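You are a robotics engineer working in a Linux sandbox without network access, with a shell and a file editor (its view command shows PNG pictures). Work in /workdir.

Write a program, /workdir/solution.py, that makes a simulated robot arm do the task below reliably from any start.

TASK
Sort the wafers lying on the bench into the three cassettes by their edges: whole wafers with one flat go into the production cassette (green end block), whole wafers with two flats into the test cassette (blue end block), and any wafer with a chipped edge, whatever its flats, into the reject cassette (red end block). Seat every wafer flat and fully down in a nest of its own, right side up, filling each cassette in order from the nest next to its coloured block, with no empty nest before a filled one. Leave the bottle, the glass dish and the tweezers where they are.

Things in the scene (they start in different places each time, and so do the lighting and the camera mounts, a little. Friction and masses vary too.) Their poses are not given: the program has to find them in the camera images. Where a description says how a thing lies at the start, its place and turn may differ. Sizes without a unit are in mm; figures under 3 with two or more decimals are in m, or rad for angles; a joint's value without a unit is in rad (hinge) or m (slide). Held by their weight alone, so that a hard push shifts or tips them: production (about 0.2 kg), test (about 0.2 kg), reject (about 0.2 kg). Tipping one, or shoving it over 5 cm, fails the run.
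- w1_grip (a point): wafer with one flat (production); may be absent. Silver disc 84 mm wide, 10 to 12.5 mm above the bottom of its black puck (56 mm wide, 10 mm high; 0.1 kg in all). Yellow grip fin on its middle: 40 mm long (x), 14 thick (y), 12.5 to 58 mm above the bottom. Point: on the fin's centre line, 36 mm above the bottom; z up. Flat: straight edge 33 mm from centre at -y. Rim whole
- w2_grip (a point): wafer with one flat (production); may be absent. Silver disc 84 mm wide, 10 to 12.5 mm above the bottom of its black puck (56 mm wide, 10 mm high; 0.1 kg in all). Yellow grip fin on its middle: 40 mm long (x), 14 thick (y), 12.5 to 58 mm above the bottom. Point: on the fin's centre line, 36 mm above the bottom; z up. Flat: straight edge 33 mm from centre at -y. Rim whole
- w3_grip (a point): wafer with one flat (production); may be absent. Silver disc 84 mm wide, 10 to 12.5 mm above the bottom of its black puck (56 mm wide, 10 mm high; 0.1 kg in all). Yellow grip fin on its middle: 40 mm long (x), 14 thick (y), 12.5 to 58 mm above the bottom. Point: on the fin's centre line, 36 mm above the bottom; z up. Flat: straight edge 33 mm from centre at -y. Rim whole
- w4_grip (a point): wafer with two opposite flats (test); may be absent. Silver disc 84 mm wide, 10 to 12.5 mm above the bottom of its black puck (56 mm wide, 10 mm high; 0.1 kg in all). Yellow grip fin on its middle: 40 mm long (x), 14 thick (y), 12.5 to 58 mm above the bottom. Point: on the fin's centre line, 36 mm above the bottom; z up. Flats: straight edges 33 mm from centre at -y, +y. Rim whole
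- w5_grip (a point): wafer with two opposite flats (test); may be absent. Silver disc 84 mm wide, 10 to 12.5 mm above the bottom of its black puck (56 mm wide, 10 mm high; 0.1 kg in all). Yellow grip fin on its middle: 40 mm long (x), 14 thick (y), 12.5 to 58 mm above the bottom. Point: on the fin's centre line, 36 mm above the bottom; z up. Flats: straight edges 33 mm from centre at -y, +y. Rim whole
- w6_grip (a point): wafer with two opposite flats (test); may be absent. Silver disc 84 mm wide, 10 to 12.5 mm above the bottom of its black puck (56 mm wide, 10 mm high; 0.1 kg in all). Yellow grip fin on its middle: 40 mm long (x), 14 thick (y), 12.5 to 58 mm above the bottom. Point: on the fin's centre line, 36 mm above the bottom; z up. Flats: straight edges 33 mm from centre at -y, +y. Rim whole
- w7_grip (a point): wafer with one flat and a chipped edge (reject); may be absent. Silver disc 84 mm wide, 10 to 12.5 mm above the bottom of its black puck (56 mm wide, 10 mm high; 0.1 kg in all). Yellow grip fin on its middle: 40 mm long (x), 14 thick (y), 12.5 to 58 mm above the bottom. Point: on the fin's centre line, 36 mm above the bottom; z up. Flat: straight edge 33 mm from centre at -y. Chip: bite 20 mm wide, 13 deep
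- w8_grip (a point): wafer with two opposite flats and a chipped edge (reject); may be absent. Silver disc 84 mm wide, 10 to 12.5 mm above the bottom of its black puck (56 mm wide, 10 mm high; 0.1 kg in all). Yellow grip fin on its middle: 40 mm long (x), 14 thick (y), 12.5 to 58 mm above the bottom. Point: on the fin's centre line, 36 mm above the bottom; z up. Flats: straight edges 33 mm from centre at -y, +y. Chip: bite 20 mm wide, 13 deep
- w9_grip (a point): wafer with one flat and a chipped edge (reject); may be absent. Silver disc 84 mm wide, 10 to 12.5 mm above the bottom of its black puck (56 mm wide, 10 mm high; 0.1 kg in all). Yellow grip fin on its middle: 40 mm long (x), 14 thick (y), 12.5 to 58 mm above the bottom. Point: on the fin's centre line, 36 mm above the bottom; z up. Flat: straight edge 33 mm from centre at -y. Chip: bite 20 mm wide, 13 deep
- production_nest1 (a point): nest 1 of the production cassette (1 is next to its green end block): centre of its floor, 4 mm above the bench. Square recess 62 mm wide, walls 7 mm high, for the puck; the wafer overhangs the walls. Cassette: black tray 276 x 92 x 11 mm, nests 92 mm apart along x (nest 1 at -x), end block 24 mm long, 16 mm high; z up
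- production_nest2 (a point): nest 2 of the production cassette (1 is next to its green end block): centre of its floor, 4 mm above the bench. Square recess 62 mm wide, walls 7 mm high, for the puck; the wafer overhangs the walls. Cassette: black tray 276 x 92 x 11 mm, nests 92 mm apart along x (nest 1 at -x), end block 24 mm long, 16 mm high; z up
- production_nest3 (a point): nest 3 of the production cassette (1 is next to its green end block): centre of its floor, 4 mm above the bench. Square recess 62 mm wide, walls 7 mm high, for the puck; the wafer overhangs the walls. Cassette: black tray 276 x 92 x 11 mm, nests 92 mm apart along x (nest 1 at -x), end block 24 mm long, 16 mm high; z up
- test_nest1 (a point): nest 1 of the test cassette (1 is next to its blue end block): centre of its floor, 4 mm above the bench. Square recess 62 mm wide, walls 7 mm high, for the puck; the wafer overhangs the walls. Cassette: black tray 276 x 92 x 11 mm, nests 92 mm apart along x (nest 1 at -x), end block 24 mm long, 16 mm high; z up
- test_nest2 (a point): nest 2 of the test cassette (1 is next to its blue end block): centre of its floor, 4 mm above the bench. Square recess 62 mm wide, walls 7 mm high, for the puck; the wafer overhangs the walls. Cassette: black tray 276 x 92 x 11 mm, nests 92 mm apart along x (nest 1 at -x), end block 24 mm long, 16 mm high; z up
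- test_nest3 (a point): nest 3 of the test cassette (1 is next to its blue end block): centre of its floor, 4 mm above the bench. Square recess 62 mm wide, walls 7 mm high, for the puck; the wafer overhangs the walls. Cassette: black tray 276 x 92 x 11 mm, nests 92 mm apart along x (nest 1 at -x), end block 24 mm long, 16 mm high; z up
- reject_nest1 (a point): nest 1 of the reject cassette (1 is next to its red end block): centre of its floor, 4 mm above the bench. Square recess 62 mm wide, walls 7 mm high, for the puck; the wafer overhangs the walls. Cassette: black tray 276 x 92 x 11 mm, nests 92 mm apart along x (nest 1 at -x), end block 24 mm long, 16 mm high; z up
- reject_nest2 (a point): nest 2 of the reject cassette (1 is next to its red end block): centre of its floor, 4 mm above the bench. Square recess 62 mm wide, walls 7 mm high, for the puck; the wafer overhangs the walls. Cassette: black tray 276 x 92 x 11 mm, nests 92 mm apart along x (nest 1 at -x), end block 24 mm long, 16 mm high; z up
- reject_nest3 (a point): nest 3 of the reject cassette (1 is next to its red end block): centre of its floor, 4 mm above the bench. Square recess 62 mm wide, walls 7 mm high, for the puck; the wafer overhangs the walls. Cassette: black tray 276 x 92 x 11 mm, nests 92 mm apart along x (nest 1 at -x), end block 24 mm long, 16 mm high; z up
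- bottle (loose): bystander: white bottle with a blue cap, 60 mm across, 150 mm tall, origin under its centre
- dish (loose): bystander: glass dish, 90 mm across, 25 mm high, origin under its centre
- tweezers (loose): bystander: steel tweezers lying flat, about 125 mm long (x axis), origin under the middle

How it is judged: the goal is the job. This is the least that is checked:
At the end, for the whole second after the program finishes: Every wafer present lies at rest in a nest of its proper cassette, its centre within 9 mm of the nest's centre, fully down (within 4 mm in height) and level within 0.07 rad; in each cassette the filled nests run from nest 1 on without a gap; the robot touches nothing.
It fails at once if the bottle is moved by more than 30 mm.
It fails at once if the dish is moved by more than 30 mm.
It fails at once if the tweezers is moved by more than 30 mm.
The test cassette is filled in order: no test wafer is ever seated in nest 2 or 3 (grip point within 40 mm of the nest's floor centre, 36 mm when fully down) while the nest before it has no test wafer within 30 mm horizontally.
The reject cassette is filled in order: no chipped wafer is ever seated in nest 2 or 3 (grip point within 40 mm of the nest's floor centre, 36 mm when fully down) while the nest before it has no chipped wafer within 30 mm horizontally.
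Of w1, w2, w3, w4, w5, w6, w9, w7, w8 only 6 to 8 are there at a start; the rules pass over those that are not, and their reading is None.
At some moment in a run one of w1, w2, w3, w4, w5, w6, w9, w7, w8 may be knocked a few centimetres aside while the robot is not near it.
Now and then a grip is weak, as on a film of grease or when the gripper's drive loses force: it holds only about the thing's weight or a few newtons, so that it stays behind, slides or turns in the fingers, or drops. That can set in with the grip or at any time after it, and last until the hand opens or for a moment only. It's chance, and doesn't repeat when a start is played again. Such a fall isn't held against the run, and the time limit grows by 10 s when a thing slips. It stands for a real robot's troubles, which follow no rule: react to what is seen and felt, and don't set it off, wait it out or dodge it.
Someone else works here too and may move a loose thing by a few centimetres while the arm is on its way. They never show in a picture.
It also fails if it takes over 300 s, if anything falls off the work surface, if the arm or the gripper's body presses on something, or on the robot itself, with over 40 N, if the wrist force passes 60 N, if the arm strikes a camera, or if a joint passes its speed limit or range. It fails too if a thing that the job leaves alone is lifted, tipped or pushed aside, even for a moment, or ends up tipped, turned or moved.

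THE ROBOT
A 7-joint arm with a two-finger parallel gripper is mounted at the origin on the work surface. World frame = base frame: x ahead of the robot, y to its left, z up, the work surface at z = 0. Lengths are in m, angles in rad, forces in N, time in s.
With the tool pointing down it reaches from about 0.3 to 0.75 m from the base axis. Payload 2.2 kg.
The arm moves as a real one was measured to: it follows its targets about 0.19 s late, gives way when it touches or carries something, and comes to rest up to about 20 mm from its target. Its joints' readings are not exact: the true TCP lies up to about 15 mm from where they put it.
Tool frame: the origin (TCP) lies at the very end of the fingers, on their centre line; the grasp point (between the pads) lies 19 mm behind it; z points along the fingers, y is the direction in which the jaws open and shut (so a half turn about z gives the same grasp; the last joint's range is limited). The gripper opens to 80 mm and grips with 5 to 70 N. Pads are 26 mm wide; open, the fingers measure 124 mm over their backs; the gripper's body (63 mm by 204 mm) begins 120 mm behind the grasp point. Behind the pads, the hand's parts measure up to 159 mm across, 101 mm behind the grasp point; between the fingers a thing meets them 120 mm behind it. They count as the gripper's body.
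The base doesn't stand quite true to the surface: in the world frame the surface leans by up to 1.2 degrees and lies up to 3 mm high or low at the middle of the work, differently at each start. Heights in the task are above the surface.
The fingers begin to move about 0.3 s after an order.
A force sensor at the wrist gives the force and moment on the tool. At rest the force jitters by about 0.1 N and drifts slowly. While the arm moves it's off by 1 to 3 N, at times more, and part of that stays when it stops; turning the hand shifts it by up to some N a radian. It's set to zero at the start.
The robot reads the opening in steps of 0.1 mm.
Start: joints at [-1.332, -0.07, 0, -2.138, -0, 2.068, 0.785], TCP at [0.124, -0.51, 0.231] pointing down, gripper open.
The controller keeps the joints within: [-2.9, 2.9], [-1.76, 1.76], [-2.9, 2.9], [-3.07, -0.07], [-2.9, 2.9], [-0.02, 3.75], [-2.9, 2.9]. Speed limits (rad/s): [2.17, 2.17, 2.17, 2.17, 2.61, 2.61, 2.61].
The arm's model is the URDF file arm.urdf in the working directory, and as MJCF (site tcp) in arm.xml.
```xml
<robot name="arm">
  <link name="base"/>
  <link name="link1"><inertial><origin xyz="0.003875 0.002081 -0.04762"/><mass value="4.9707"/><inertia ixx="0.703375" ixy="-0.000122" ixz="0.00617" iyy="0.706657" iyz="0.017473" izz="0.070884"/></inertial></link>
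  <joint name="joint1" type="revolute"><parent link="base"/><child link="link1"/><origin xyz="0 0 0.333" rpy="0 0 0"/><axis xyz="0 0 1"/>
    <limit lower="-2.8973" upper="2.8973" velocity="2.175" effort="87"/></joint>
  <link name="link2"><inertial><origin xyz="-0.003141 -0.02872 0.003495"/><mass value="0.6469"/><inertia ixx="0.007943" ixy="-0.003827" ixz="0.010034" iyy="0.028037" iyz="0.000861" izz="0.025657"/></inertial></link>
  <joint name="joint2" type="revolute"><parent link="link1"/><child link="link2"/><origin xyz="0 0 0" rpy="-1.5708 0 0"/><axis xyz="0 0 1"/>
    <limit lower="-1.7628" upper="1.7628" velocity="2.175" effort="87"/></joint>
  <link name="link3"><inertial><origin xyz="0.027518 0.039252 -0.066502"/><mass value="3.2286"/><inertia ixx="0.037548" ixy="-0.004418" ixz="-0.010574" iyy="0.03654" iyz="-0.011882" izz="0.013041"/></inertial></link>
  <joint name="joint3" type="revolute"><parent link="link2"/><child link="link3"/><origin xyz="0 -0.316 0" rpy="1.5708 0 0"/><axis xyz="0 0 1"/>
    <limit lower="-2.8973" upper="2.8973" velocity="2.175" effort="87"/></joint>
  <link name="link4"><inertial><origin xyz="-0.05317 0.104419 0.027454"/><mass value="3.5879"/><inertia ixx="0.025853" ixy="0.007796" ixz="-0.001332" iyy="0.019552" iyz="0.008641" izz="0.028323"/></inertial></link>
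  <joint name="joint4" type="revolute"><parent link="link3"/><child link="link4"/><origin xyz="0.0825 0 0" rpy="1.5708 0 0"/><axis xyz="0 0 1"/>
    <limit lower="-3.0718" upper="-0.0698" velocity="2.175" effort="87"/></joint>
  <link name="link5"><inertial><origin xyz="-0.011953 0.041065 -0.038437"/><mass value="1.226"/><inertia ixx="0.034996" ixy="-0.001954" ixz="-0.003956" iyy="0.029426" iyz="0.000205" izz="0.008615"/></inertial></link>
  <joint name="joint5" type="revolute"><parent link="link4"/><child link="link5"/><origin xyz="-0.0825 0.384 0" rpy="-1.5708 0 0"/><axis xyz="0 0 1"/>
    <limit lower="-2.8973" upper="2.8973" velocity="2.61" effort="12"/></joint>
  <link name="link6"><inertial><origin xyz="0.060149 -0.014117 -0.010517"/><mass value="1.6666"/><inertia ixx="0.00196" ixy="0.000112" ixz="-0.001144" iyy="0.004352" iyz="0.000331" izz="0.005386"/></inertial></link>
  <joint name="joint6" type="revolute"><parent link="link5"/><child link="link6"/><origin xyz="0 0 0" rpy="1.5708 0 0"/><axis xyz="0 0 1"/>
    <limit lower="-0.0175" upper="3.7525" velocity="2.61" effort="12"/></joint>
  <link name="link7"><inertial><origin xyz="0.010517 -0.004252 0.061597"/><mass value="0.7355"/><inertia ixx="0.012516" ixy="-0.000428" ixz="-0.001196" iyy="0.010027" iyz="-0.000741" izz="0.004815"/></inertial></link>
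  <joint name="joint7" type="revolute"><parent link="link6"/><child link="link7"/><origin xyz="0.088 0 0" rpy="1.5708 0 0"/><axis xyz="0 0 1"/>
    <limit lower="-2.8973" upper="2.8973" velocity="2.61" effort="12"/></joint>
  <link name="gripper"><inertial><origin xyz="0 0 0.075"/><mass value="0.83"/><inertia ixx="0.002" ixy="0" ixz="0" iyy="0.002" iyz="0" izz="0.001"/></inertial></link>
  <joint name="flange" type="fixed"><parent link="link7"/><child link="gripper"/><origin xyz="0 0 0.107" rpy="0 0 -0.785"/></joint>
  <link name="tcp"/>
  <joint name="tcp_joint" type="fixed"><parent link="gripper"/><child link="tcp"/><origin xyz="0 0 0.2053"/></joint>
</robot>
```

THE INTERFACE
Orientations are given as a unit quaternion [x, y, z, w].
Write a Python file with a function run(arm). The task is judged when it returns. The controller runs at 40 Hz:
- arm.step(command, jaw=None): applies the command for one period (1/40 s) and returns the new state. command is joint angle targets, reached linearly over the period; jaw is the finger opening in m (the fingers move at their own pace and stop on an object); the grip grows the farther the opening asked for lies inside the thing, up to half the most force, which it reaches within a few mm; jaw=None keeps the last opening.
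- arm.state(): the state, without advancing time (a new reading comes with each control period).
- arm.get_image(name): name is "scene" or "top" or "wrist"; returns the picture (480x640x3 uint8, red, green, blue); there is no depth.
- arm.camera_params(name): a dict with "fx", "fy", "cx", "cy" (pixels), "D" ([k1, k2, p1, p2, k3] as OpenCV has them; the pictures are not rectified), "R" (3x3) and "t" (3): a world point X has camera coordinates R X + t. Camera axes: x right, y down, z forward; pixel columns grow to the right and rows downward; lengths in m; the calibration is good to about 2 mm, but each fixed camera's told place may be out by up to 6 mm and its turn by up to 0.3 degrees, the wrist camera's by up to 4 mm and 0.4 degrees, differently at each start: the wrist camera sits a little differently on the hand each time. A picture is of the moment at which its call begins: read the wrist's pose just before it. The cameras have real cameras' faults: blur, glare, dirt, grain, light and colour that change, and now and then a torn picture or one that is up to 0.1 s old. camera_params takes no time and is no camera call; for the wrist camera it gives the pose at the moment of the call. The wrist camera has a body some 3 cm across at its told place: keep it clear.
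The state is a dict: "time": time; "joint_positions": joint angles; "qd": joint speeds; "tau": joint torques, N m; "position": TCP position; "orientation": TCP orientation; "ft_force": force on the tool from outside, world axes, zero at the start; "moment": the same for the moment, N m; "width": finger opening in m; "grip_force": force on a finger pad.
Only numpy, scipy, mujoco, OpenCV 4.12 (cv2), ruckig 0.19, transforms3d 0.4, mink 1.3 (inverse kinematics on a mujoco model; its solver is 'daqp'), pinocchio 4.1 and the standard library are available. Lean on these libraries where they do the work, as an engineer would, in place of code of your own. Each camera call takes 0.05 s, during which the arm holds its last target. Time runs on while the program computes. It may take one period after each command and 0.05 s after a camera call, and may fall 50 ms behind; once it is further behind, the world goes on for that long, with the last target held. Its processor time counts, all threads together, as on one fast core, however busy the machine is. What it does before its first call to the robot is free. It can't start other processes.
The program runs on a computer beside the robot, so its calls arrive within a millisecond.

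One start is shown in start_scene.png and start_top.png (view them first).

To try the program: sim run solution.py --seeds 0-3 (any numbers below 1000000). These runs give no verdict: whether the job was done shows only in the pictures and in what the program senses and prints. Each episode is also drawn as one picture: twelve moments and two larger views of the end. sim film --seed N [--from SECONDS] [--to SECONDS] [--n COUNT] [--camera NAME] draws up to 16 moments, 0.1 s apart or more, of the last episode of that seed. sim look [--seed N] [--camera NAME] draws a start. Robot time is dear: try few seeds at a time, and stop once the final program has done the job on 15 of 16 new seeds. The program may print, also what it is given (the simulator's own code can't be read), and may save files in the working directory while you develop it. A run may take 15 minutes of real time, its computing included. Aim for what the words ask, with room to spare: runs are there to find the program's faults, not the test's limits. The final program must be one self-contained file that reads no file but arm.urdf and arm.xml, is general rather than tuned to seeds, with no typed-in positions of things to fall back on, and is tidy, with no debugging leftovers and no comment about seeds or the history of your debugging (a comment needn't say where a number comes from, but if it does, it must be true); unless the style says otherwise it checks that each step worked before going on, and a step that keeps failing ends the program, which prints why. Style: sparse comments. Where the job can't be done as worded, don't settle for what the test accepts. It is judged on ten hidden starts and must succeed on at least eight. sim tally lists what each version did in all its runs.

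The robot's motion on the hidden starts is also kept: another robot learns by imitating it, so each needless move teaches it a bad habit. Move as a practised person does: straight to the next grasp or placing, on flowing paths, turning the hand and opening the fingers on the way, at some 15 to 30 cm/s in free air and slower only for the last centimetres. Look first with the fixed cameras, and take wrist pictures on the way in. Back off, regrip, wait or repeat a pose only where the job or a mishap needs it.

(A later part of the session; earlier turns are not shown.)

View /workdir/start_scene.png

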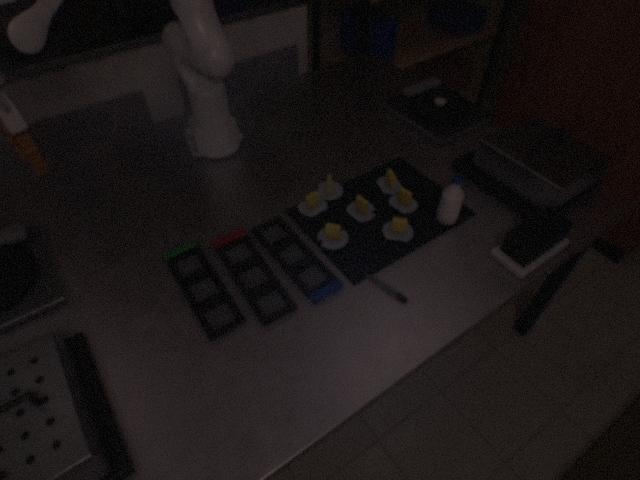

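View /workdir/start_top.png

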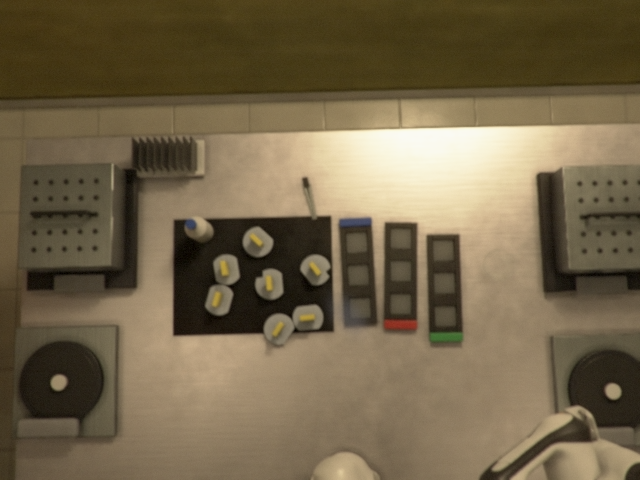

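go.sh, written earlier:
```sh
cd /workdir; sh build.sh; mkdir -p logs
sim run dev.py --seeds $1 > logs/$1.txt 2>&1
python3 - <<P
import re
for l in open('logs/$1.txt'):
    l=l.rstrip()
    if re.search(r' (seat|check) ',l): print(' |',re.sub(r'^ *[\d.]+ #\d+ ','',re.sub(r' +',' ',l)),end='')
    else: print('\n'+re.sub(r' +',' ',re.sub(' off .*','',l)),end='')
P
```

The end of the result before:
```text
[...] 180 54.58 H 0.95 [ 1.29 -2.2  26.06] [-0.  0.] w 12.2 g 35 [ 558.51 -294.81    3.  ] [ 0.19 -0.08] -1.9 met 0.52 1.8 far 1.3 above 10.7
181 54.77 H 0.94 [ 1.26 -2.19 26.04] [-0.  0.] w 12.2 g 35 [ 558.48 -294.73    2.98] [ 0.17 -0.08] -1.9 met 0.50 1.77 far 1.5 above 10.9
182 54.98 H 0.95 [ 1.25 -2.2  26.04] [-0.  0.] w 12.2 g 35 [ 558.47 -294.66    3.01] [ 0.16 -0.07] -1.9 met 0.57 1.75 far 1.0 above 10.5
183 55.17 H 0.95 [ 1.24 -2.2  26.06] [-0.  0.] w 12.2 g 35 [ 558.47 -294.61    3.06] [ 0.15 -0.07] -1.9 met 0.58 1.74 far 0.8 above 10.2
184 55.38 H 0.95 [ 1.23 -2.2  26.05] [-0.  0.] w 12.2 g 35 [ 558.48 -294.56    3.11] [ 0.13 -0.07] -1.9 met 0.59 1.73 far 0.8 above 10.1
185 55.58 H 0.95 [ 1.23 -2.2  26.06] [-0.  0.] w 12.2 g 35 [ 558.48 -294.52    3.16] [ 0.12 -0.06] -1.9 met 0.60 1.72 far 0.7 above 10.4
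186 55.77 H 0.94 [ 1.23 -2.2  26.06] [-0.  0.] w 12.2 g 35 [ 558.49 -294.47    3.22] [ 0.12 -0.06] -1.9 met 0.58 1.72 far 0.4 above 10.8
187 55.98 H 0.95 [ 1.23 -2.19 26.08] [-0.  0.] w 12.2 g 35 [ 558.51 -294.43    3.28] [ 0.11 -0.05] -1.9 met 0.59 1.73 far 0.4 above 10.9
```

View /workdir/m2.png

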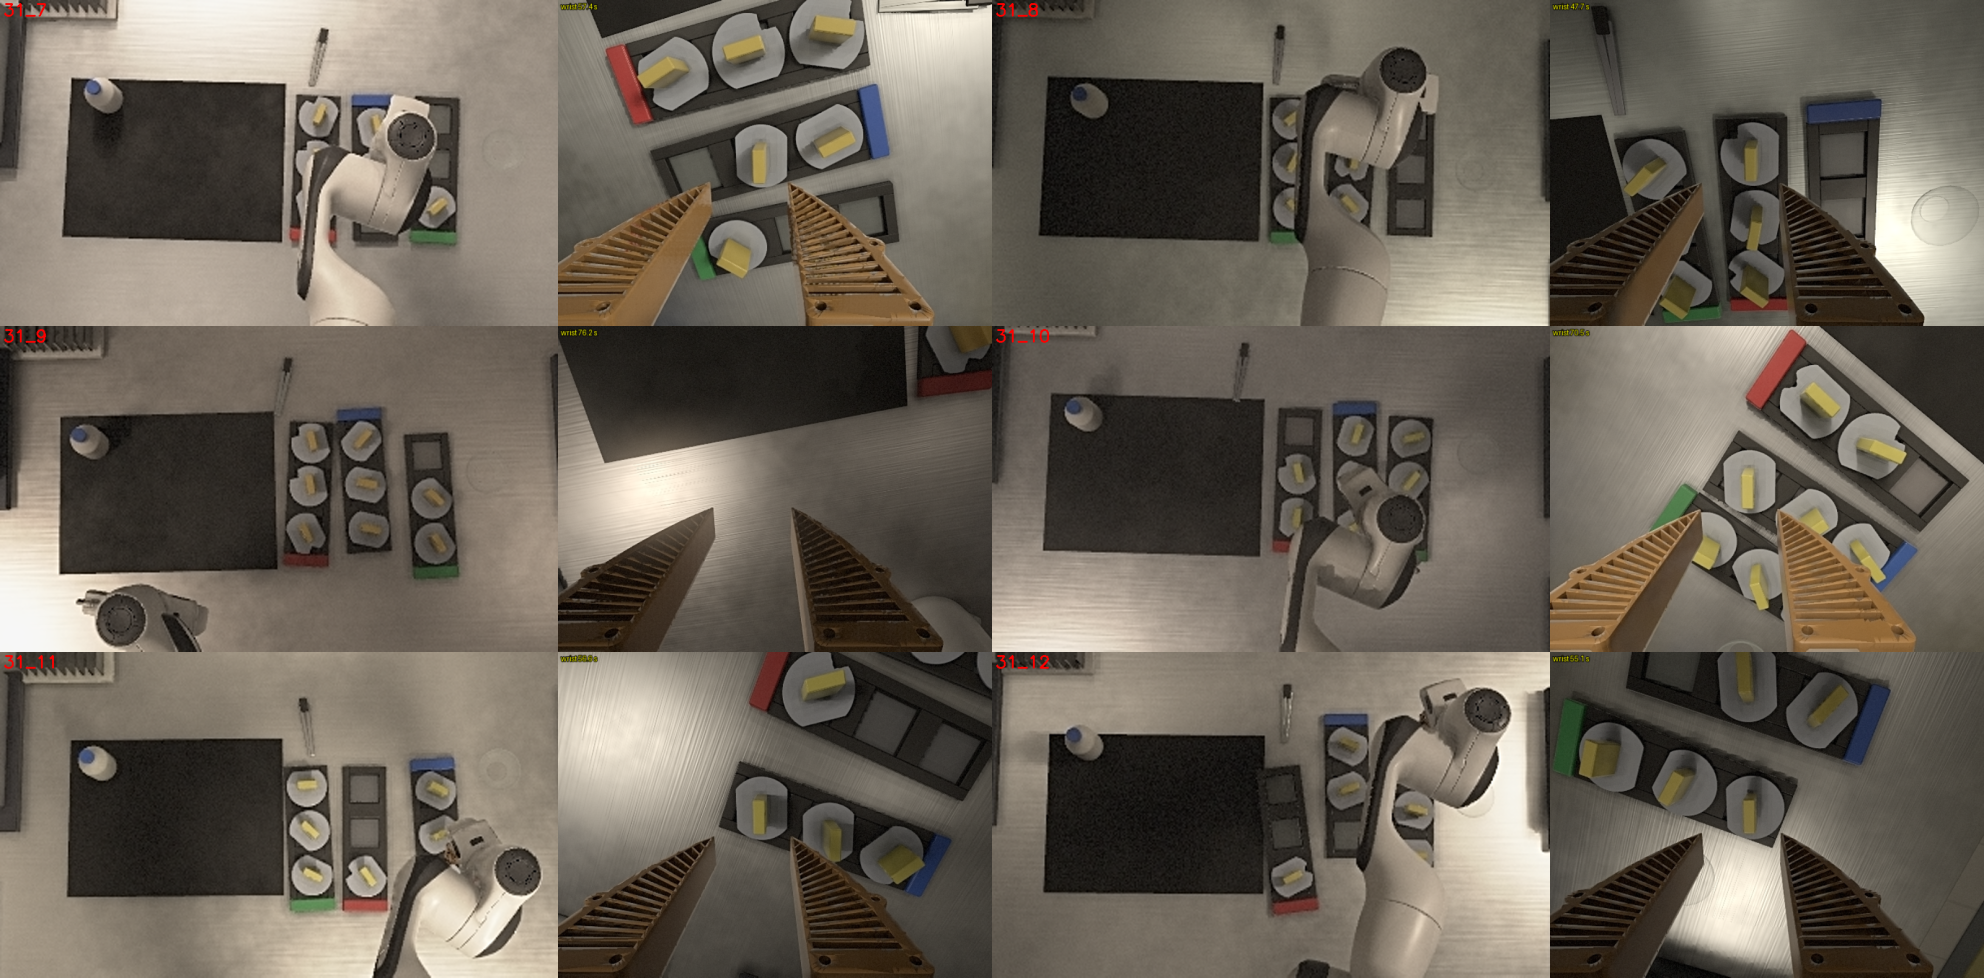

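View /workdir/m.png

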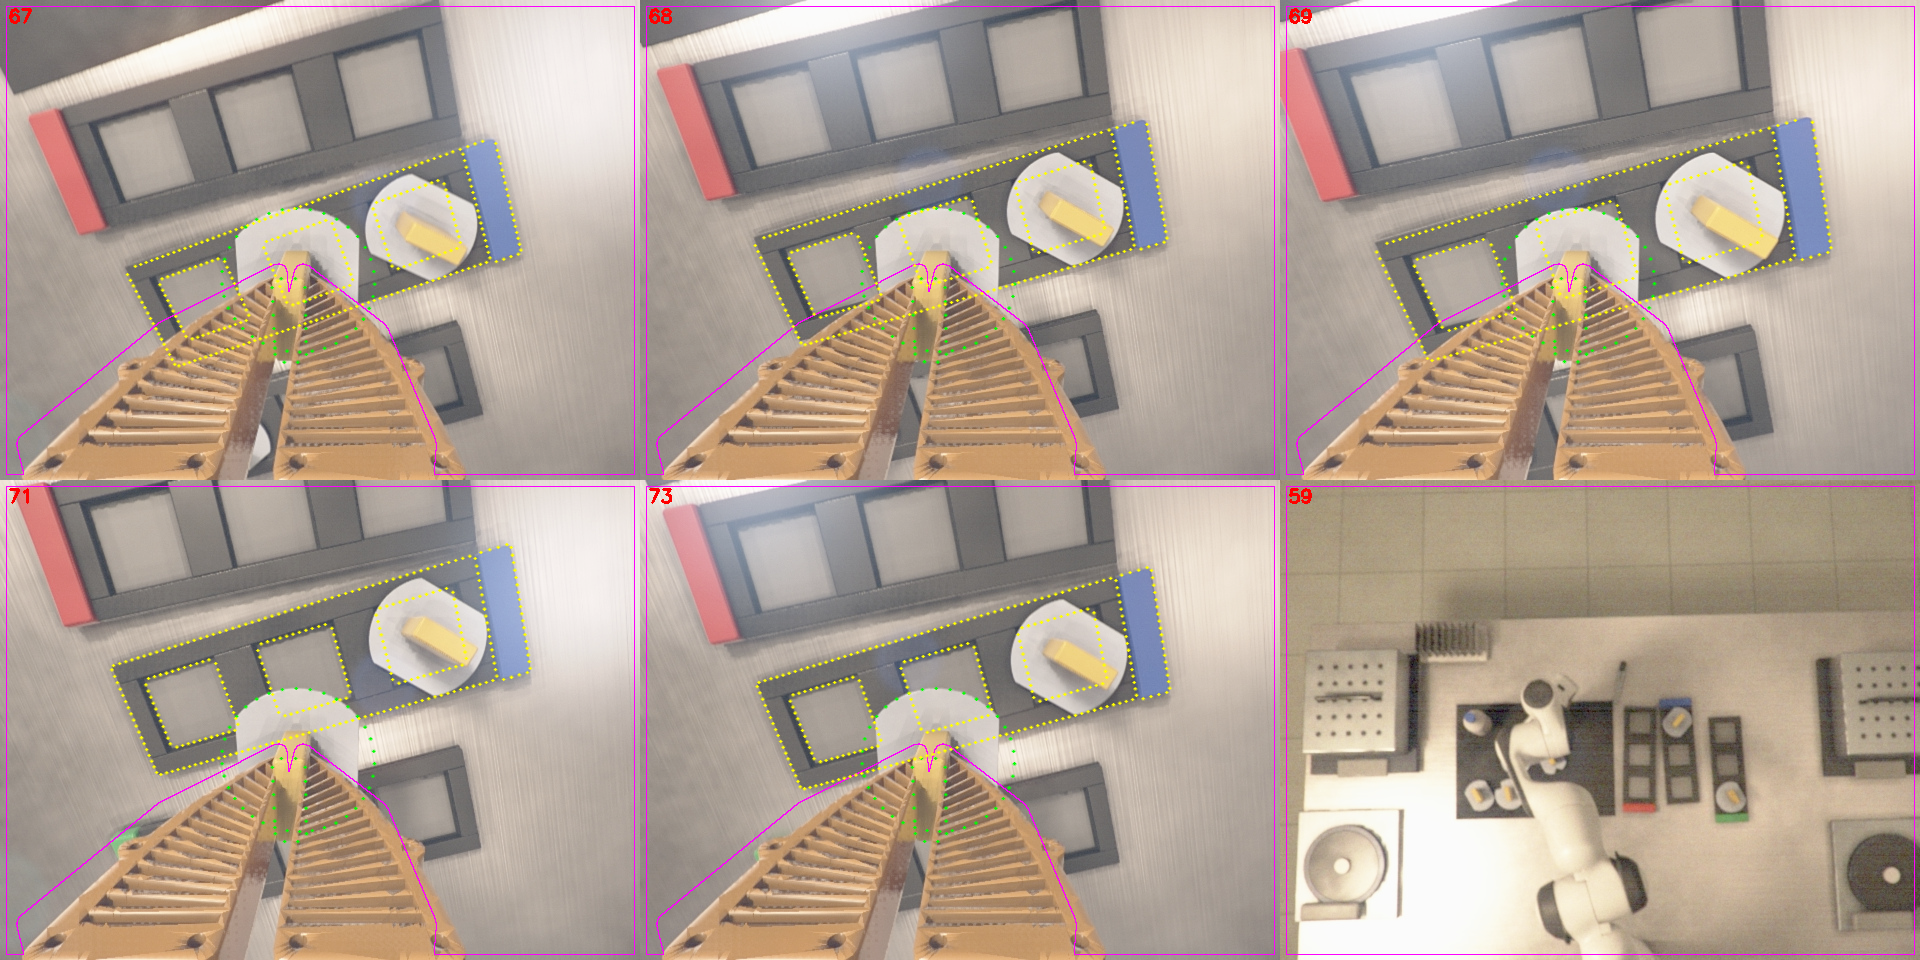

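```bash
cd /workdir; cat > t9.py <<'E'
from lib import *
N=np.zeros((9,9));B=np.zeros(9);O=[]
for fn in sorted(glob.glob('data/r_*.pkl')):
  d=pickle.load(open(fn,'rb'));ST=[s[2] for s in d['steps']];tt=np.array([s['time'] for s in ST]);o1=[]
  for t,n,a in d['extra']:
    if a[0]=='C' and a[4]: last=a
    if a[0]=='C' and a[4] and a[4][2]>.75 and a[7]<.06:
        v=mkview(d['pics'][n]);p=Pose(*a[4][:2]);e=tray_edges(p,v.eye);s=Scan(v,hide_wafers(v,[Pose(*a[1][:2])]+[Pose(p(Cassette.nest(i)),p.R) for i in range(a[6])]),p,e,5);o,w=s.offsets();w=w*(abs(o)<3)*(w>.6)
        z=e.points[:,2];blk=(e.polarity==0);cls=np.where(blk,np.where(e.out[:,0]==1,8,4+2*(e.out[:,0]==0)+(z>.008)),np.where(e.polarity==1,2+(z>.008),z>.008)).astype(int)
        G=np.eye(9)[cls]*np.sum(s.jacobian[:,:3]*(e.out@p.R.T),1)[:,None];J=s.jacobian
        H=J.T*w@J+np.diag([1e2]*3+[1e5]*3);P=np.diag(w)-(w[:,None]*J)@np.linalg.solve(H,J.T*w);N+=G.T@P@G;B+=G.T@P@o
    if a[0]=='seat':
        tr=Pose(*last[4][:2]);r=[]
        for dt in(-.3,-.1,.2,.4):
            s=ST[np.searchsorted(tt,t+dt)];R=Rotation.from_quat(s['orientation']).as_matrix()@rot_z(TWIST);r+=list((s['position']+R@last[2]-tr(Cassette.nest(last[6])))[:2]*1e3)
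    if a[0]=='check': o1.append(r+list((tr.R@a[1])[:2])+list((R.T@tr.R@a[1])[:2]))
  print(fn,np.mean(o1,0));O+=o1
print('err at -.3 -.1 +.2 +.4 | check world | check hand\n',np.mean(O,0),'\n',np.std(O,0))
print('tray bottom, top, pad, overhang, blk end bottom/top, blk side bottom/top, joint',np.linalg.solve(N+np.eye(9)*1e5,B)*1e3)
E
python3 t9.py; python3 show.py 86668 80:92 | cut -c1-150;python3 show.py 100403 173 175 178; cp m.png m2.png; python3 show.py 86668 83 86 89;python3 -c "
import cv2,numpy as np;cv2.imwrite('m.png',np.vstack([cv2.imread('m2.png'),cv2.imread('m.png')]))"
```

View /workdir/m.png

```text
data/r_100403.pkl [-0.09 -0.33  0.09 -0.31  0.91 -0.44  0.93 -0.44  0.72 -0.91 -0.02  0.5 ]
data/r_116192.pkl [-0.05 -0.35  0.12 -0.41  1.14 -0.76  1.13 -0.77  0.87 -1.11  0.26  0.93]
data/r_153982.pkl [-0.15 -0.62  0.04 -0.53  0.67 -0.36  0.71 -0.37  0.24 -1.05  0.08  0.85]
data/r_302361.pkl [ 0.12 -0.36  0.22 -0.27  1.04 -0.32  1.04 -0.32  0.83 -0.94  0.19  1.03]
data/r_315539.pkl [-0.23 -0.53  0.01 -0.53  1.16 -0.74  1.   -0.72  1.35 -1.62 -1.08  1.52]
data/r_86668.pkl [-0.1  -0.37 -0.08 -0.38  0.49 -0.5   0.46 -0.51  0.71 -0.78 -0.52  0.22]
err at -.3 -.1 +.2 +.4 | check world | check hand
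 [-0.08 -0.42  0.08 -0.4   0.91 -0.51  0.89 -0.51  0.8  -1.07 -0.18  0.85] 
 [0.23 0.36 0.21 0.29 0.42 0.33 0.34 0.33 0.54 0.52 1.   0.77]
tray bottom, top, pad, overhang, blk end bottom/top, blk side bottom/top, joint [-0.24  0.08 -0.32 -0.   -0.69 -0.49 -0.58 -0.62 -0.24]
80 24.18 W rel [ 13. -65. 121.] [364.79 260.85   2.16] [-0.37 -0.53] 88.2 met 0.74 [-0.4  -2.15] -0.39 False
81 24.38 W rel [  7. -44. 121.] [364.62 261.18   2.46] [-0.45 -0.49] 88.2 met 0.79 [-0.32 -2.72] -0.27 False
82 24.57 W rel [  1. -27. 121.] [364.54 261.42   2.62] [-0.52 -0.51] 88.2 met 0.78 [-0.29 -3.42] -0.14 False
83 24.77 W rel [ -0. -25. 121.] [364.53 261.48   2.73] [-0.55 -0.53] 88.2 met 0.73 [-0.15 -4.25] -0.02 False
84 24.98 W rel [ -0. -25. 120.] [364.53 261.5    2.81] [-0.57 -0.55] 88.2 met 0.73 [-0.   -5.09] 0.07 False
85 25.18 W rel [ -0. -25. 120.] [364.53 261.52   2.86] [-0.6  -0.57] 88.2 met 0.76 [ 0.14 -5.93] -0.62 False
86 25.38 W rel [ -0. -25. 120.] [364.52 261.52   2.86] [-0.61 -0.58] 88.2 met 0.85 [ 0.3  -6.77] -0.63 False
87 25.57 W rel [ -0. -25. 120.] [364.52 261.53   2.88] [-0.63 -0.56] 88.2 met 0.89 [ 0.45 -7.61] -0.64 False
88 25.77 W rel [ -1. -25. 120.] [364.53 261.54   2.9 ] [-0.64 -0.58] 88.3 met 0.86 [ 0.63 -8.46] -0.64 False
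89 25.98 W rel [ -2. -23. 118.] [364.45 261.59   2.95] [-0.65 -0.59] 88.3 met 0.81 [ 0.73 -9.19] -0.65 True
90 26.18 W rel [ -2. -10.  95.] [364.21 262.     2.4 ] [-0.65 -0.59] 88.3 met 0.74 [ 0.71 -9.87] -0.66 True
91 26.38 W rel [-1. -1. 66.] [364.04 262.41   2.71] [-0.67 -0.57] 88.3 met 0.84 [  0.92 -10.69] -0.67 True
```

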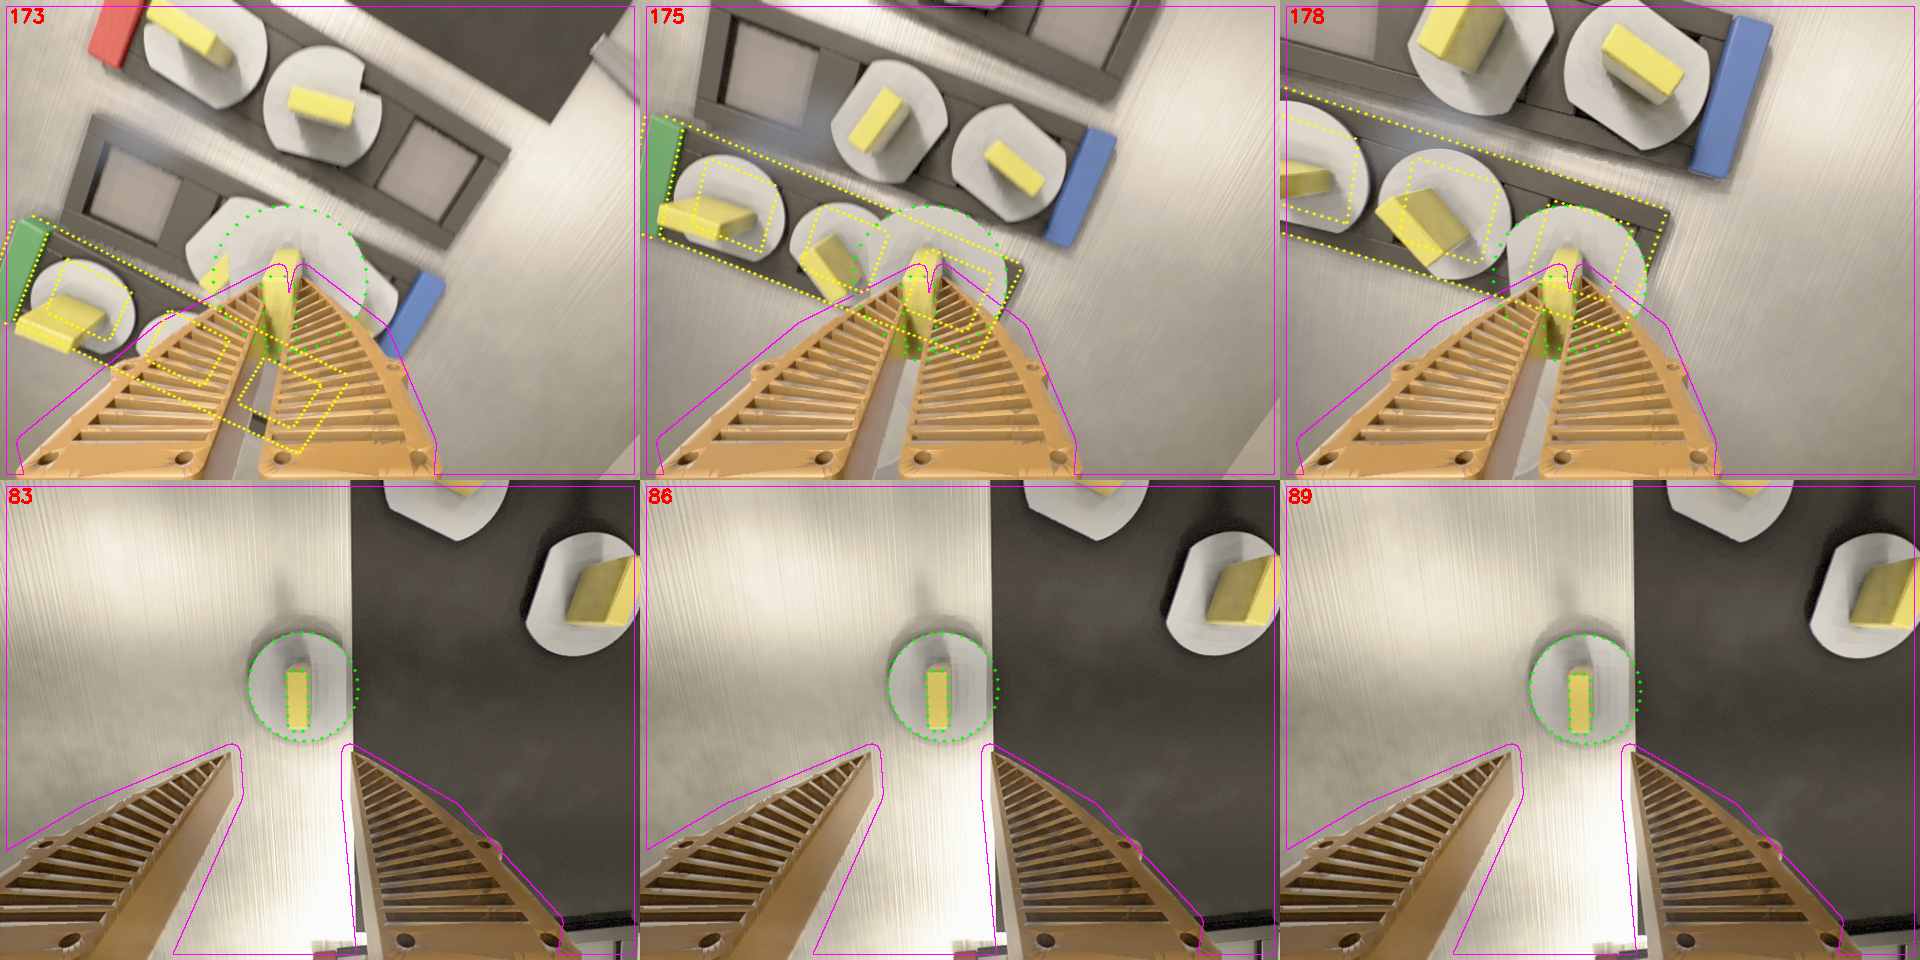

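```bash
cd /workdir; python3 - <<'E'
from ed import *
edit('b_const.py',("PAD_GAP, BEVEL = 0.002, 0.0004","PAD_GAP, BEVEL, BLOCK_BEVEL = 0.0023, 0.0004, 0.001"))
edit('d_motion.py',("""        self.inp.synchronization = ruckig.Synchronization.Phase
""",""),("""        self.otg.update(self.inp, self.out)
""","""        try:
            self.inp.synchronization = ruckig.Synchronization.Phase
            self.otg.update(self.inp, self.out)
        except ruckig.RuckigError:
            self.inp.synchronization = ruckig.Synchronization.No
            self.otg.update(self.inp, self.out)
"""))
between('e_vision.py',"    block = np.array([-TRAY_X - BLOCK_LENGTH / 2","    for nest, (out",'''    for out, far, half in sides(TRAY_X - BEVEL, TRAY_Y - BEVEL):
        facing = (eye - out * far) @ out > 0
        if out[0] >= 0:
            parts.append(line(out * far + (0 if facing else TRAY_TOP) * UP, out, half - 0.003, int(half / 0.0025), -1))
    for out, far, half in sides(BLOCK_LENGTH / 2 - BLOCK_BEVEL, TRAY_Y - BLOCK_BEVEL):
        middle = out * far - [TRAY_X + BLOCK_LENGTH / 2, 0, 0]
        z = TRAY_TOP * (out[0] > 0) if (eye - middle) @ out > 0 else BLOCK_TOP
        parts.append(line(middle + z * UP, out, half - 0.003, int(half / 0.0025)))
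''')
edit('e_vision.py',
("""        rim = np.linalg.norm(seen_mean(np.hstack([np.roll(steps, k, axis=0) for k in range(-2, 3)]), 1, 4), axis=1)
""","""        rim = np.linalg.norm(seen_mean(np.hstack([np.roll(steps, k, axis=0) for k in range(-2, 3)]), 1, 4), axis=1)
        spots = np.linalg.norm(seen_mean(steps, 1), axis=1)
"""),
("round_ = seen_mean(rim[side * RIM.points[:, 1] > FLAT + 0.005], least=3)","round_ = np.exp(seen_mean(np.log(0.01 + spots[side * RIM.points[:, 1] > FLAT + 0.003]), least=5))"),
("""        if np.linalg.norm(start.p - prior.p) > 0.005 and met > kept + 0.1:""","""        if met > kept + 0.12:"""),
("prior.doubted(0.005, 0.003, 0.003, 0.005)","prior.doubted(0.005, 0.003, 0.008, 0.005)"),
("self.pose.doubted(0.012, 0.007, 0.015, 0.012)","self.pose.doubted(*self.spread)"),
("""        if self.shifted:
            self.pose = Pose(self.overhead.p + offset, self.overhead.R)
""","""        self.spread = (0.012, 0.007, 0.015, 0.012) if self.shifted else (0.008, 0.004, 0.008, 0.008)
        if self.shifted:
            self.pose = Pose(self.overhead.p + offset, self.overhead.R)
"""),("self.overhead = self.pose = self.last_view = None","self.overhead = self.pose = self.spread = self.last_view = None"),
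("""            self.dbg = (apparent, met)
            if met > 0.55:""","""            if self.upset and met < 0.85:
                leaning = lean_to_fin(view, hidden, start).doubted(0.03, 0.008, 0.15, 0.2)
                other = refine(view, hide_fin(view, hidden, leaning), leaning, leaning, edges)
                if other[2] > met + 0.05:
                    pose, apparent, met = other
            self.dbg = (apparent, met)
            if met > 0.55:"""),
("""            masked = hide_fin(view, hidden, start)
            pose, apparent, met = refine(view, masked, prior, start, self.edges() if same else ANY_WAFER)
""","""            edges = self.edges() if same else ANY_WAFER
            pose, apparent, met = refine(view, hide_fin(view, hidden, start), prior, start, edges)
"""),("self.inspect(view, masked, apparent)","self.inspect(view, hide_fin(view, hidden, apparent), apparent)"),
("def aged(",'''def lean_to_fin(view, hidden, pose):
    """Tilts a wafer's pose about its disc so that the fin's top lies where the picture has it."""
    top = search(view, hidden, search(view, hidden, pose, FIN, 0.015), FIN, 0.012)
    slant = (top.p - pose.p) / (FIN_TOP - DISC_TOP)
    return pose.moved(np.r_[-DISC_TOP * slant, np.cross(UP, slant)])


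def aged('''),("half - 0.004, int(half / 0.003)","half - 0.003, 2 + int(half / 0.003)"))
edit('f_job.py',
("self.loose, self.ghosts = [], []","self.loose = []\n        self.glimpsed, self.ghosts = [], []  # fins seen only once from above; fins that were none\n        self.count = 0"),
("    def survey(self):","    def survey(self, trusting=True):"),
("spot) > 0.016]","spot) > 0.013]"),
("""        self.loose += [Wafer(pose) for pose in found]
""","""        new = [pose for pose in found if trusting or any(apart(pose.p - self.offset, p) < 0.01 for p in self.glimpsed)]
        self.glimpsed += [pose.p - self.offset for pose in found if pose not in new]
        self.loose += map(Wafer, new)
"""),("< 0.12 for pose in found)","< 0.12 for pose in new)"),("quiet=not (found or vacated)","quiet=not found"),
("""        self.loose.remove(wafer)
        self.survey()""","""        self.loose.remove(wafer)
        self.survey(trusting=False)"""),("""        if survey:
            self.survey()""","""        if survey:
            self.survey(trusting=False)"""),
("""            self.steer(goal)
            robot.step()""","""            self.steer(goal, lowest=goal.p[2] - 0.01)
            robot.step()"""),
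("""        yaw = min((y for y in yaws if low - 0.15 * (abs(y - aim) < 0.2) < y < high),
                  key=lambda y: abs(y - aim) + 0.25 * abs(y - (low + high) / 2))
""","""        yaw = min((y for y in yaws if low - 0.15 * (abs(y - aim) < 0.2) < y < high), key=lambda y: abs(y - aim) + 0.4 * abs(y))
"""),
("0.04 if self.bottle_gap(goal.p) < 0.105 else OPENING","np.clip(2 * (self.bottle_gap(goal.p) - 0.066), 0.03, OPENING)"),
("if above < 0.004 or snags == 2:","if above < 0.0052 or snags == 2:"),
("""            sure = held and far < 0.0013 and cassette.doubt(index) < 0.0013
            entering = entering or fixed and above < 0.017 and (sure or waited > 2.2 and far < 0.002)
            clearance = -np.inf if entering else 0.011 if cassette.last_view else 0.07
            self.steer(Goal(seat - PRESS * UP, yaw, lean), seat[2] + clearance, hold.pose.p[2], landing=0.03)
""","""            centred = held and far < 0.0013 or waited > 2.5 and far < 0.002
            entering = entering or fixed and centred and above < 0.017
            goal = Goal(seat - PRESS * UP, yaw, lean)
            if cassette.last_view and (above < 0.06 or cassette.doubt(index) < 0.0012 + 0.01 * far or waited > 0.8):
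                self.steer(goal, -np.inf if entering else seat[2] + 0.011, hold.pose.p[2], landing=0.03)
            else:
                self.steer(from_behind(goal), np.inf, hold.pose.p[2])
"""),("if far < 0.01 else None","if far < 0.035 else None"),
("gap[2] < 0.0045","gap[2] < 0.007"),
("""        if wafer in self.survey():
            self.loose.remove(wafer)
        elif wafer.tries >= 2 and not wafer.sighted:
            self.ghosts.append(wafer.pose.p - self.offset)
            self.loose.remove(wafer)
""","""        gone = wafer in self.survey()
        if gone or wafer.tries >= 2 and not wafer.sighted:
            self.loose.remove(wafer)
            self.count -= not wafer.sighted
            self.ghosts += [] if gone else [wafer.pose.p - self.offset]
"""),
("""        while self.loose:
""","""        self.count = len(self.loose)
        while self.loose:
"""),
("""for name, c in self.cassettes.items()))
""","""for name, c in self.cassettes.items()))
        if len(self.seated()) < self.count:
            raise Failure("a wafer is missing or does not lie right side up")
"""))
s=open('rec.py').read()
s=s.replace("""        st=s.arm.step(c,jaw)""","""        if DROPS and s.steps:
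            l=s.steps[-1][2]
            if l['grip_force']>20 and l['position'][2]>.1 and l['position'][1]<DROPS[0][1] and l['time']>max(DROPS[0][0],s.dt+12): s.dt=l['time'];DROPS.pop(0);print('%.1f TEST DROP'%s.dt)
        if s.steps and s.steps[-1][2]['time']<s.dt+.15: jaw=.02
        st=s.arm.step(c,jaw)""").replace("s.last={}","s.last={}; s.dt=-99").replace("class _Rec","DROPS=[]\nclass _Rec")
open('rec.py','w').write(s)
E
python3 -c "import ruckig;print(ruckig.RuckigError)"; python3 chipset.py; cat > t4.py <<'E'
from lib import *
import lib
D=pickle.load(open('data/chips.pkl','rb'));D['60790#141']['kind']='reject';R=[]
for i,(k,d) in enumerate(D.items()):
    lib.TWIST=0 if i<27 else .025;w=Wafer(Pose([0,0,0],np.eye(3)))
    for pic,p in d['frames']: v=mkview(pic);p=Pose(*p);w.inspect(v,hide_fin(v,v.hidden,p),p)
    R.append((k,d['kind'],w.looks_like,round(w.chip_score,2),round(min(map(abs,w.flat.values()))/w.looks.max(),2)))
print(len(R),[r for r in R if r[1]!=r[2]]);[print(*r) for r in sorted(R,key=lambda r:abs(r[3]))[:5]+sorted(R,key=lambda r:r[4])[:4]]
E
python3 t4.py; cp m2.png m3.png; OMP_NUM_THREADS=1 python3 t6.py | grep -v '^  '; mv data/r_* data/old; sed -i 's/^DROPS=.*/DROPS=[(0,.02),(0,.04),(0,.03),(0,.05),(0,.02)]/' rec.py; sh go.sh 13-14
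```

```text
64 []
60790#141 reject reject 0.35 0.5
195383#161 reject reject 0.38 0.63
60790#223 production production -0.4 0.56
195383#193 test test -0.44 0.63
195383#67 test test -0.48 0.82
86668#91 production production -0.65 0.2
60790#193 test test -0.55 0.39
116192#160 reject reject 0.78 0.46
60790#141 reject reject 0.35 0.5

seed 13: ran (104.78 s, 0.98 s of it while the program computed)
 peaks (forces smoothed over 0.04 s; joint_speed as a share of its limit): {'wrist_N': 19.8, 'joint_speed': 0.66}; upsets: ['production was moved 32 mm at 5.7 s', 'w2 knocked at 58.5 s']
 printed:
 0.3 #2 survey 8 new 8 unmatched 0 vacated 0
 3.9 #8 close test True [3.1 3.2] -0.73 [463. 87. 10.]
 4.2 #11 survey 5 new 1 unmatched 3 vacated 0
 5.5 TEST DROP
 The wafer slipped out of the fingers.
 8.2 #26 close test True [4.5 5. ] -0.71 [ 582. -104. 17.] | seat 0 far 0.7 above -2.5 push 3.3 waited 1.45 hold [-0. 3. 25.] -0.0 | check [-0.9 1. -1.7] 0.008
 14.1 #48 close test True [3.1 3.1] -0.8 [665. 72. 8.] | seat 1 far 0.7 above -0.7 push 5.1 waited 1.65 hold [-1. 3. 26.] -0.0
 18.3 #65 survey 7 new 1 unmatched 0 vacated 0 | check [-0.9 0.8 -0.8] 0.006
 21.0 #73 close reject True [-3.8 3.3] 0.82 [578. 71. 8.]
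 22.4 TEST DROP
 The wafer slipped out of the fingers.
 23.9 #84 close reject False [0. 0.] -1.0 [482. -49. 8.]
 The grip missed the fin.
 26.8 #93 close reject True [-4.6 3.5] 0.75 [480. -98. 19.] | seat 0 far 0.8 above 0.9 push 4.8 waited 1.50 hold [-1. 2. 26.] 0.0 | check [ 2.1 -1.4 -0.6] 0.017
 33.5 #119 close reject True [7. 5.4] 0.73 [453. 200. 9.]
 35.4 TEST DROP
 The wafer slipped out of the fingers.
 The fingers met something on the way down.
 A wafer is not as expected; looking again from above.
 41.0 #141 close reject True [2.3 2.2] 0.73 [545. -64. 16.] | seat 1 far 0.5 above -0.7 push 3.0 waited 2.20 hold [-1. 3. 26.] 0.01 | check [ 1.3 -0.6 -0.3] 0.024
 47.0 #164 close production True [-4.1 3.2] -0.8 [561. 187. 11.]
 48.8 TEST DROP
 The wafer slipped out of the fingers.
 52.8 #189 close production False [-7.6 3.4] -0.15 [ 481. -108. 18.] | seat 0 far 1.0 above -1.0 push 6.2 waited 1.55 hold [-1. 3. 25.] -0.02 | check [ 0.7 -0.3 0.7] 0.027
 60.9 #214 close test True [3.2 3.3] -0.79 [668. 195. 10.]
 62.9 TEST DROP
 The wafer slipped out of the fingers.
 65.5 #232 close test True [4.3 3.2] -0.64 [ 523. -121. 16.] | seat 2 far 0.8 above 0.5 push 5.0 waited 1.95 hold [-0. 2. 26.] -0.0 | check [-1.7 1.7 1. ] 0.014
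 73.0 #258 close reject True [-3.4 3.4] 0.78 [574. 303. 12.] | seat 2 far 0.9 above -1.6 push 3.8 waited 1.42 hold [-0. 3. 27.] -0.01 | check [ 0.6 -1.2 -1.4] 0.021
 81.1 #283 close production True [-3.2 3.2] -0.78 [475. 409. 11.] | seat 1 far 0.6 above -2.0 push 3.7 waited 1.47 hold [-1. 2. 25.] -0.01 | check [ 0.8 -1.1 -1.5] 0.023
 A wafer is not as expected; looking again from above.
 A wafer is not as expected; looking again from above.
 Seated: 3 reject, 2 production, 3 test
 saved data/r_260341.pkl
seed 14: ran (133.27 s, 0.94 s of it while the program computed)
 peaks (forces smoothed over 0.04 s; joint_speed as a share of its limit): {'wrist_N': 31.84, 'joint_speed': 0.83}; upsets: ['w7 knocked at 52.5 s']
 printed:
 0.3 #2 survey 8 new 8 unmatched 0 vacated 0
 4.6 #12 close test True [4.8 5.3] -0.76 [458. 86. 4.]
 6.2 TEST DROP
 The wafer slipped out of the fingers.
 10.6 #37 close test False [7.4 6.9] -0.67 [ 530. -125. 16.] | seat 0 far 0.5 above -0.1 push 3.6 waited 1.40 hold [-0. 1. 25.] -0.01 | check [-1.4 1.1 0. ] 0.018
 18.0 #61 close reject True [3.9 2.3] 0.74 [566. 76. 5.]
 19.5 TEST DROP
 The wafer slipped out of the fingers.
 The fingers met something on the way down.
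 A wafer is not as expected; looking again from above.
 26.7 #87 close reject True [5.2 6.5] 0.57 [526. -64. 13.] | seat 0 far 0.4 above -0.2 push 4.5 waited 1.32 hold [ 1. 1. 26.] -0.0 | check [ 1.7 -0.7 -1.1] 0.013
 31.4 #105 close test True [3.4 3.3] -0.46 [635. 145. 8.]
 33.2 TEST DROP
 The wafer slipped out of the fingers.
 38.4 #135 close test True [10.6 5. ] -0.74 [613. -79. 17.] | seat 1 far 0.8 above -0.4 push 4.4 waited 1.45 hold [-0. 1. 25.] -0.01 | check [-1.4 1.1 0.1] 0.011
 45.8 #159 close production True [-3.5 4.2] -0.68 [712. 125. 8.]
 47.4 TEST DROP
 The wafer slipped out of the fingers.
 A wafer is not as expected; looking again from above.
 A wafer is not as expected; looking again from above.
 61.8 #215 close reject True [-0.1 -0.5] 0.4 [545. 75. 14.]
 The grip missed the fin.
 A wafer is not as expected; looking again from above.
 81.2 #289 close test True [4.7 6.2] -0.69 [415. 162. 2.]
 83.1 TEST DROP
 The wafer slipped out of the fingers.
 A wafer is not as expected; looking again from above.
 A wafer is not as expected; looking again from above.
 102.7 #376 survey 7 new 1 unmatched 1 vacated 0
 A wafer is not as expected; looking again from above.
 A wafer is not as expected; looking again from above.
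 Stopped: the wafer at [ 0.378 -0.063] is still not seated after 5 tries.
 saved data/r_35568.pkl
seed 13 drawn, picture: /workdir/pics/film_33_13.png
seed 14 drawn, picture: /workdir/pics/film_33_14.png
2 run
Traceback (most recent call last):
  File "<string>", line 1, in <module>
    import ruckig;print(ruckig.RuckigError)
    ^^^^^^^^^^^^^
ImportError: libstdc++.so.6: cannot open shared object file: No such file or directory
multiprocessing.pool.RemoteTraceback: 
"""
Traceback (most recent call last):
  File "/workdir/t6.py", line 13, in work
    c.observe(v,[Pose(*a[1][:2])]);h.append((c.dbg[0],c.dbg[1],c.doubt(idx) if c.last_view else 0))
    ~~~~~~~~~^^^^^^^^^^^^^^^^^^^^^
  File "<string>", line 781, in observe
TypeError: lib.Pose.doubted() argument after * must be an iterable, not NoneType
"""

The above exception was the direct cause of the following exception:

Traceback (most recent call last):
  File "/workdir/t6.py", line 21, in <module>
    R=Pool(4).map(work,sorted(glob.glob('data/r_*.pkl')));print('\n'.join(sum([r[1] for r in R],[])));print(np.percentile(sum([r[2] for r in R],[]),[50,90,99]));T=sum([r[0] for r in R],[])
TypeError: lib.Pose.doubted() argument after * must be an iterable, not NoneType
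```

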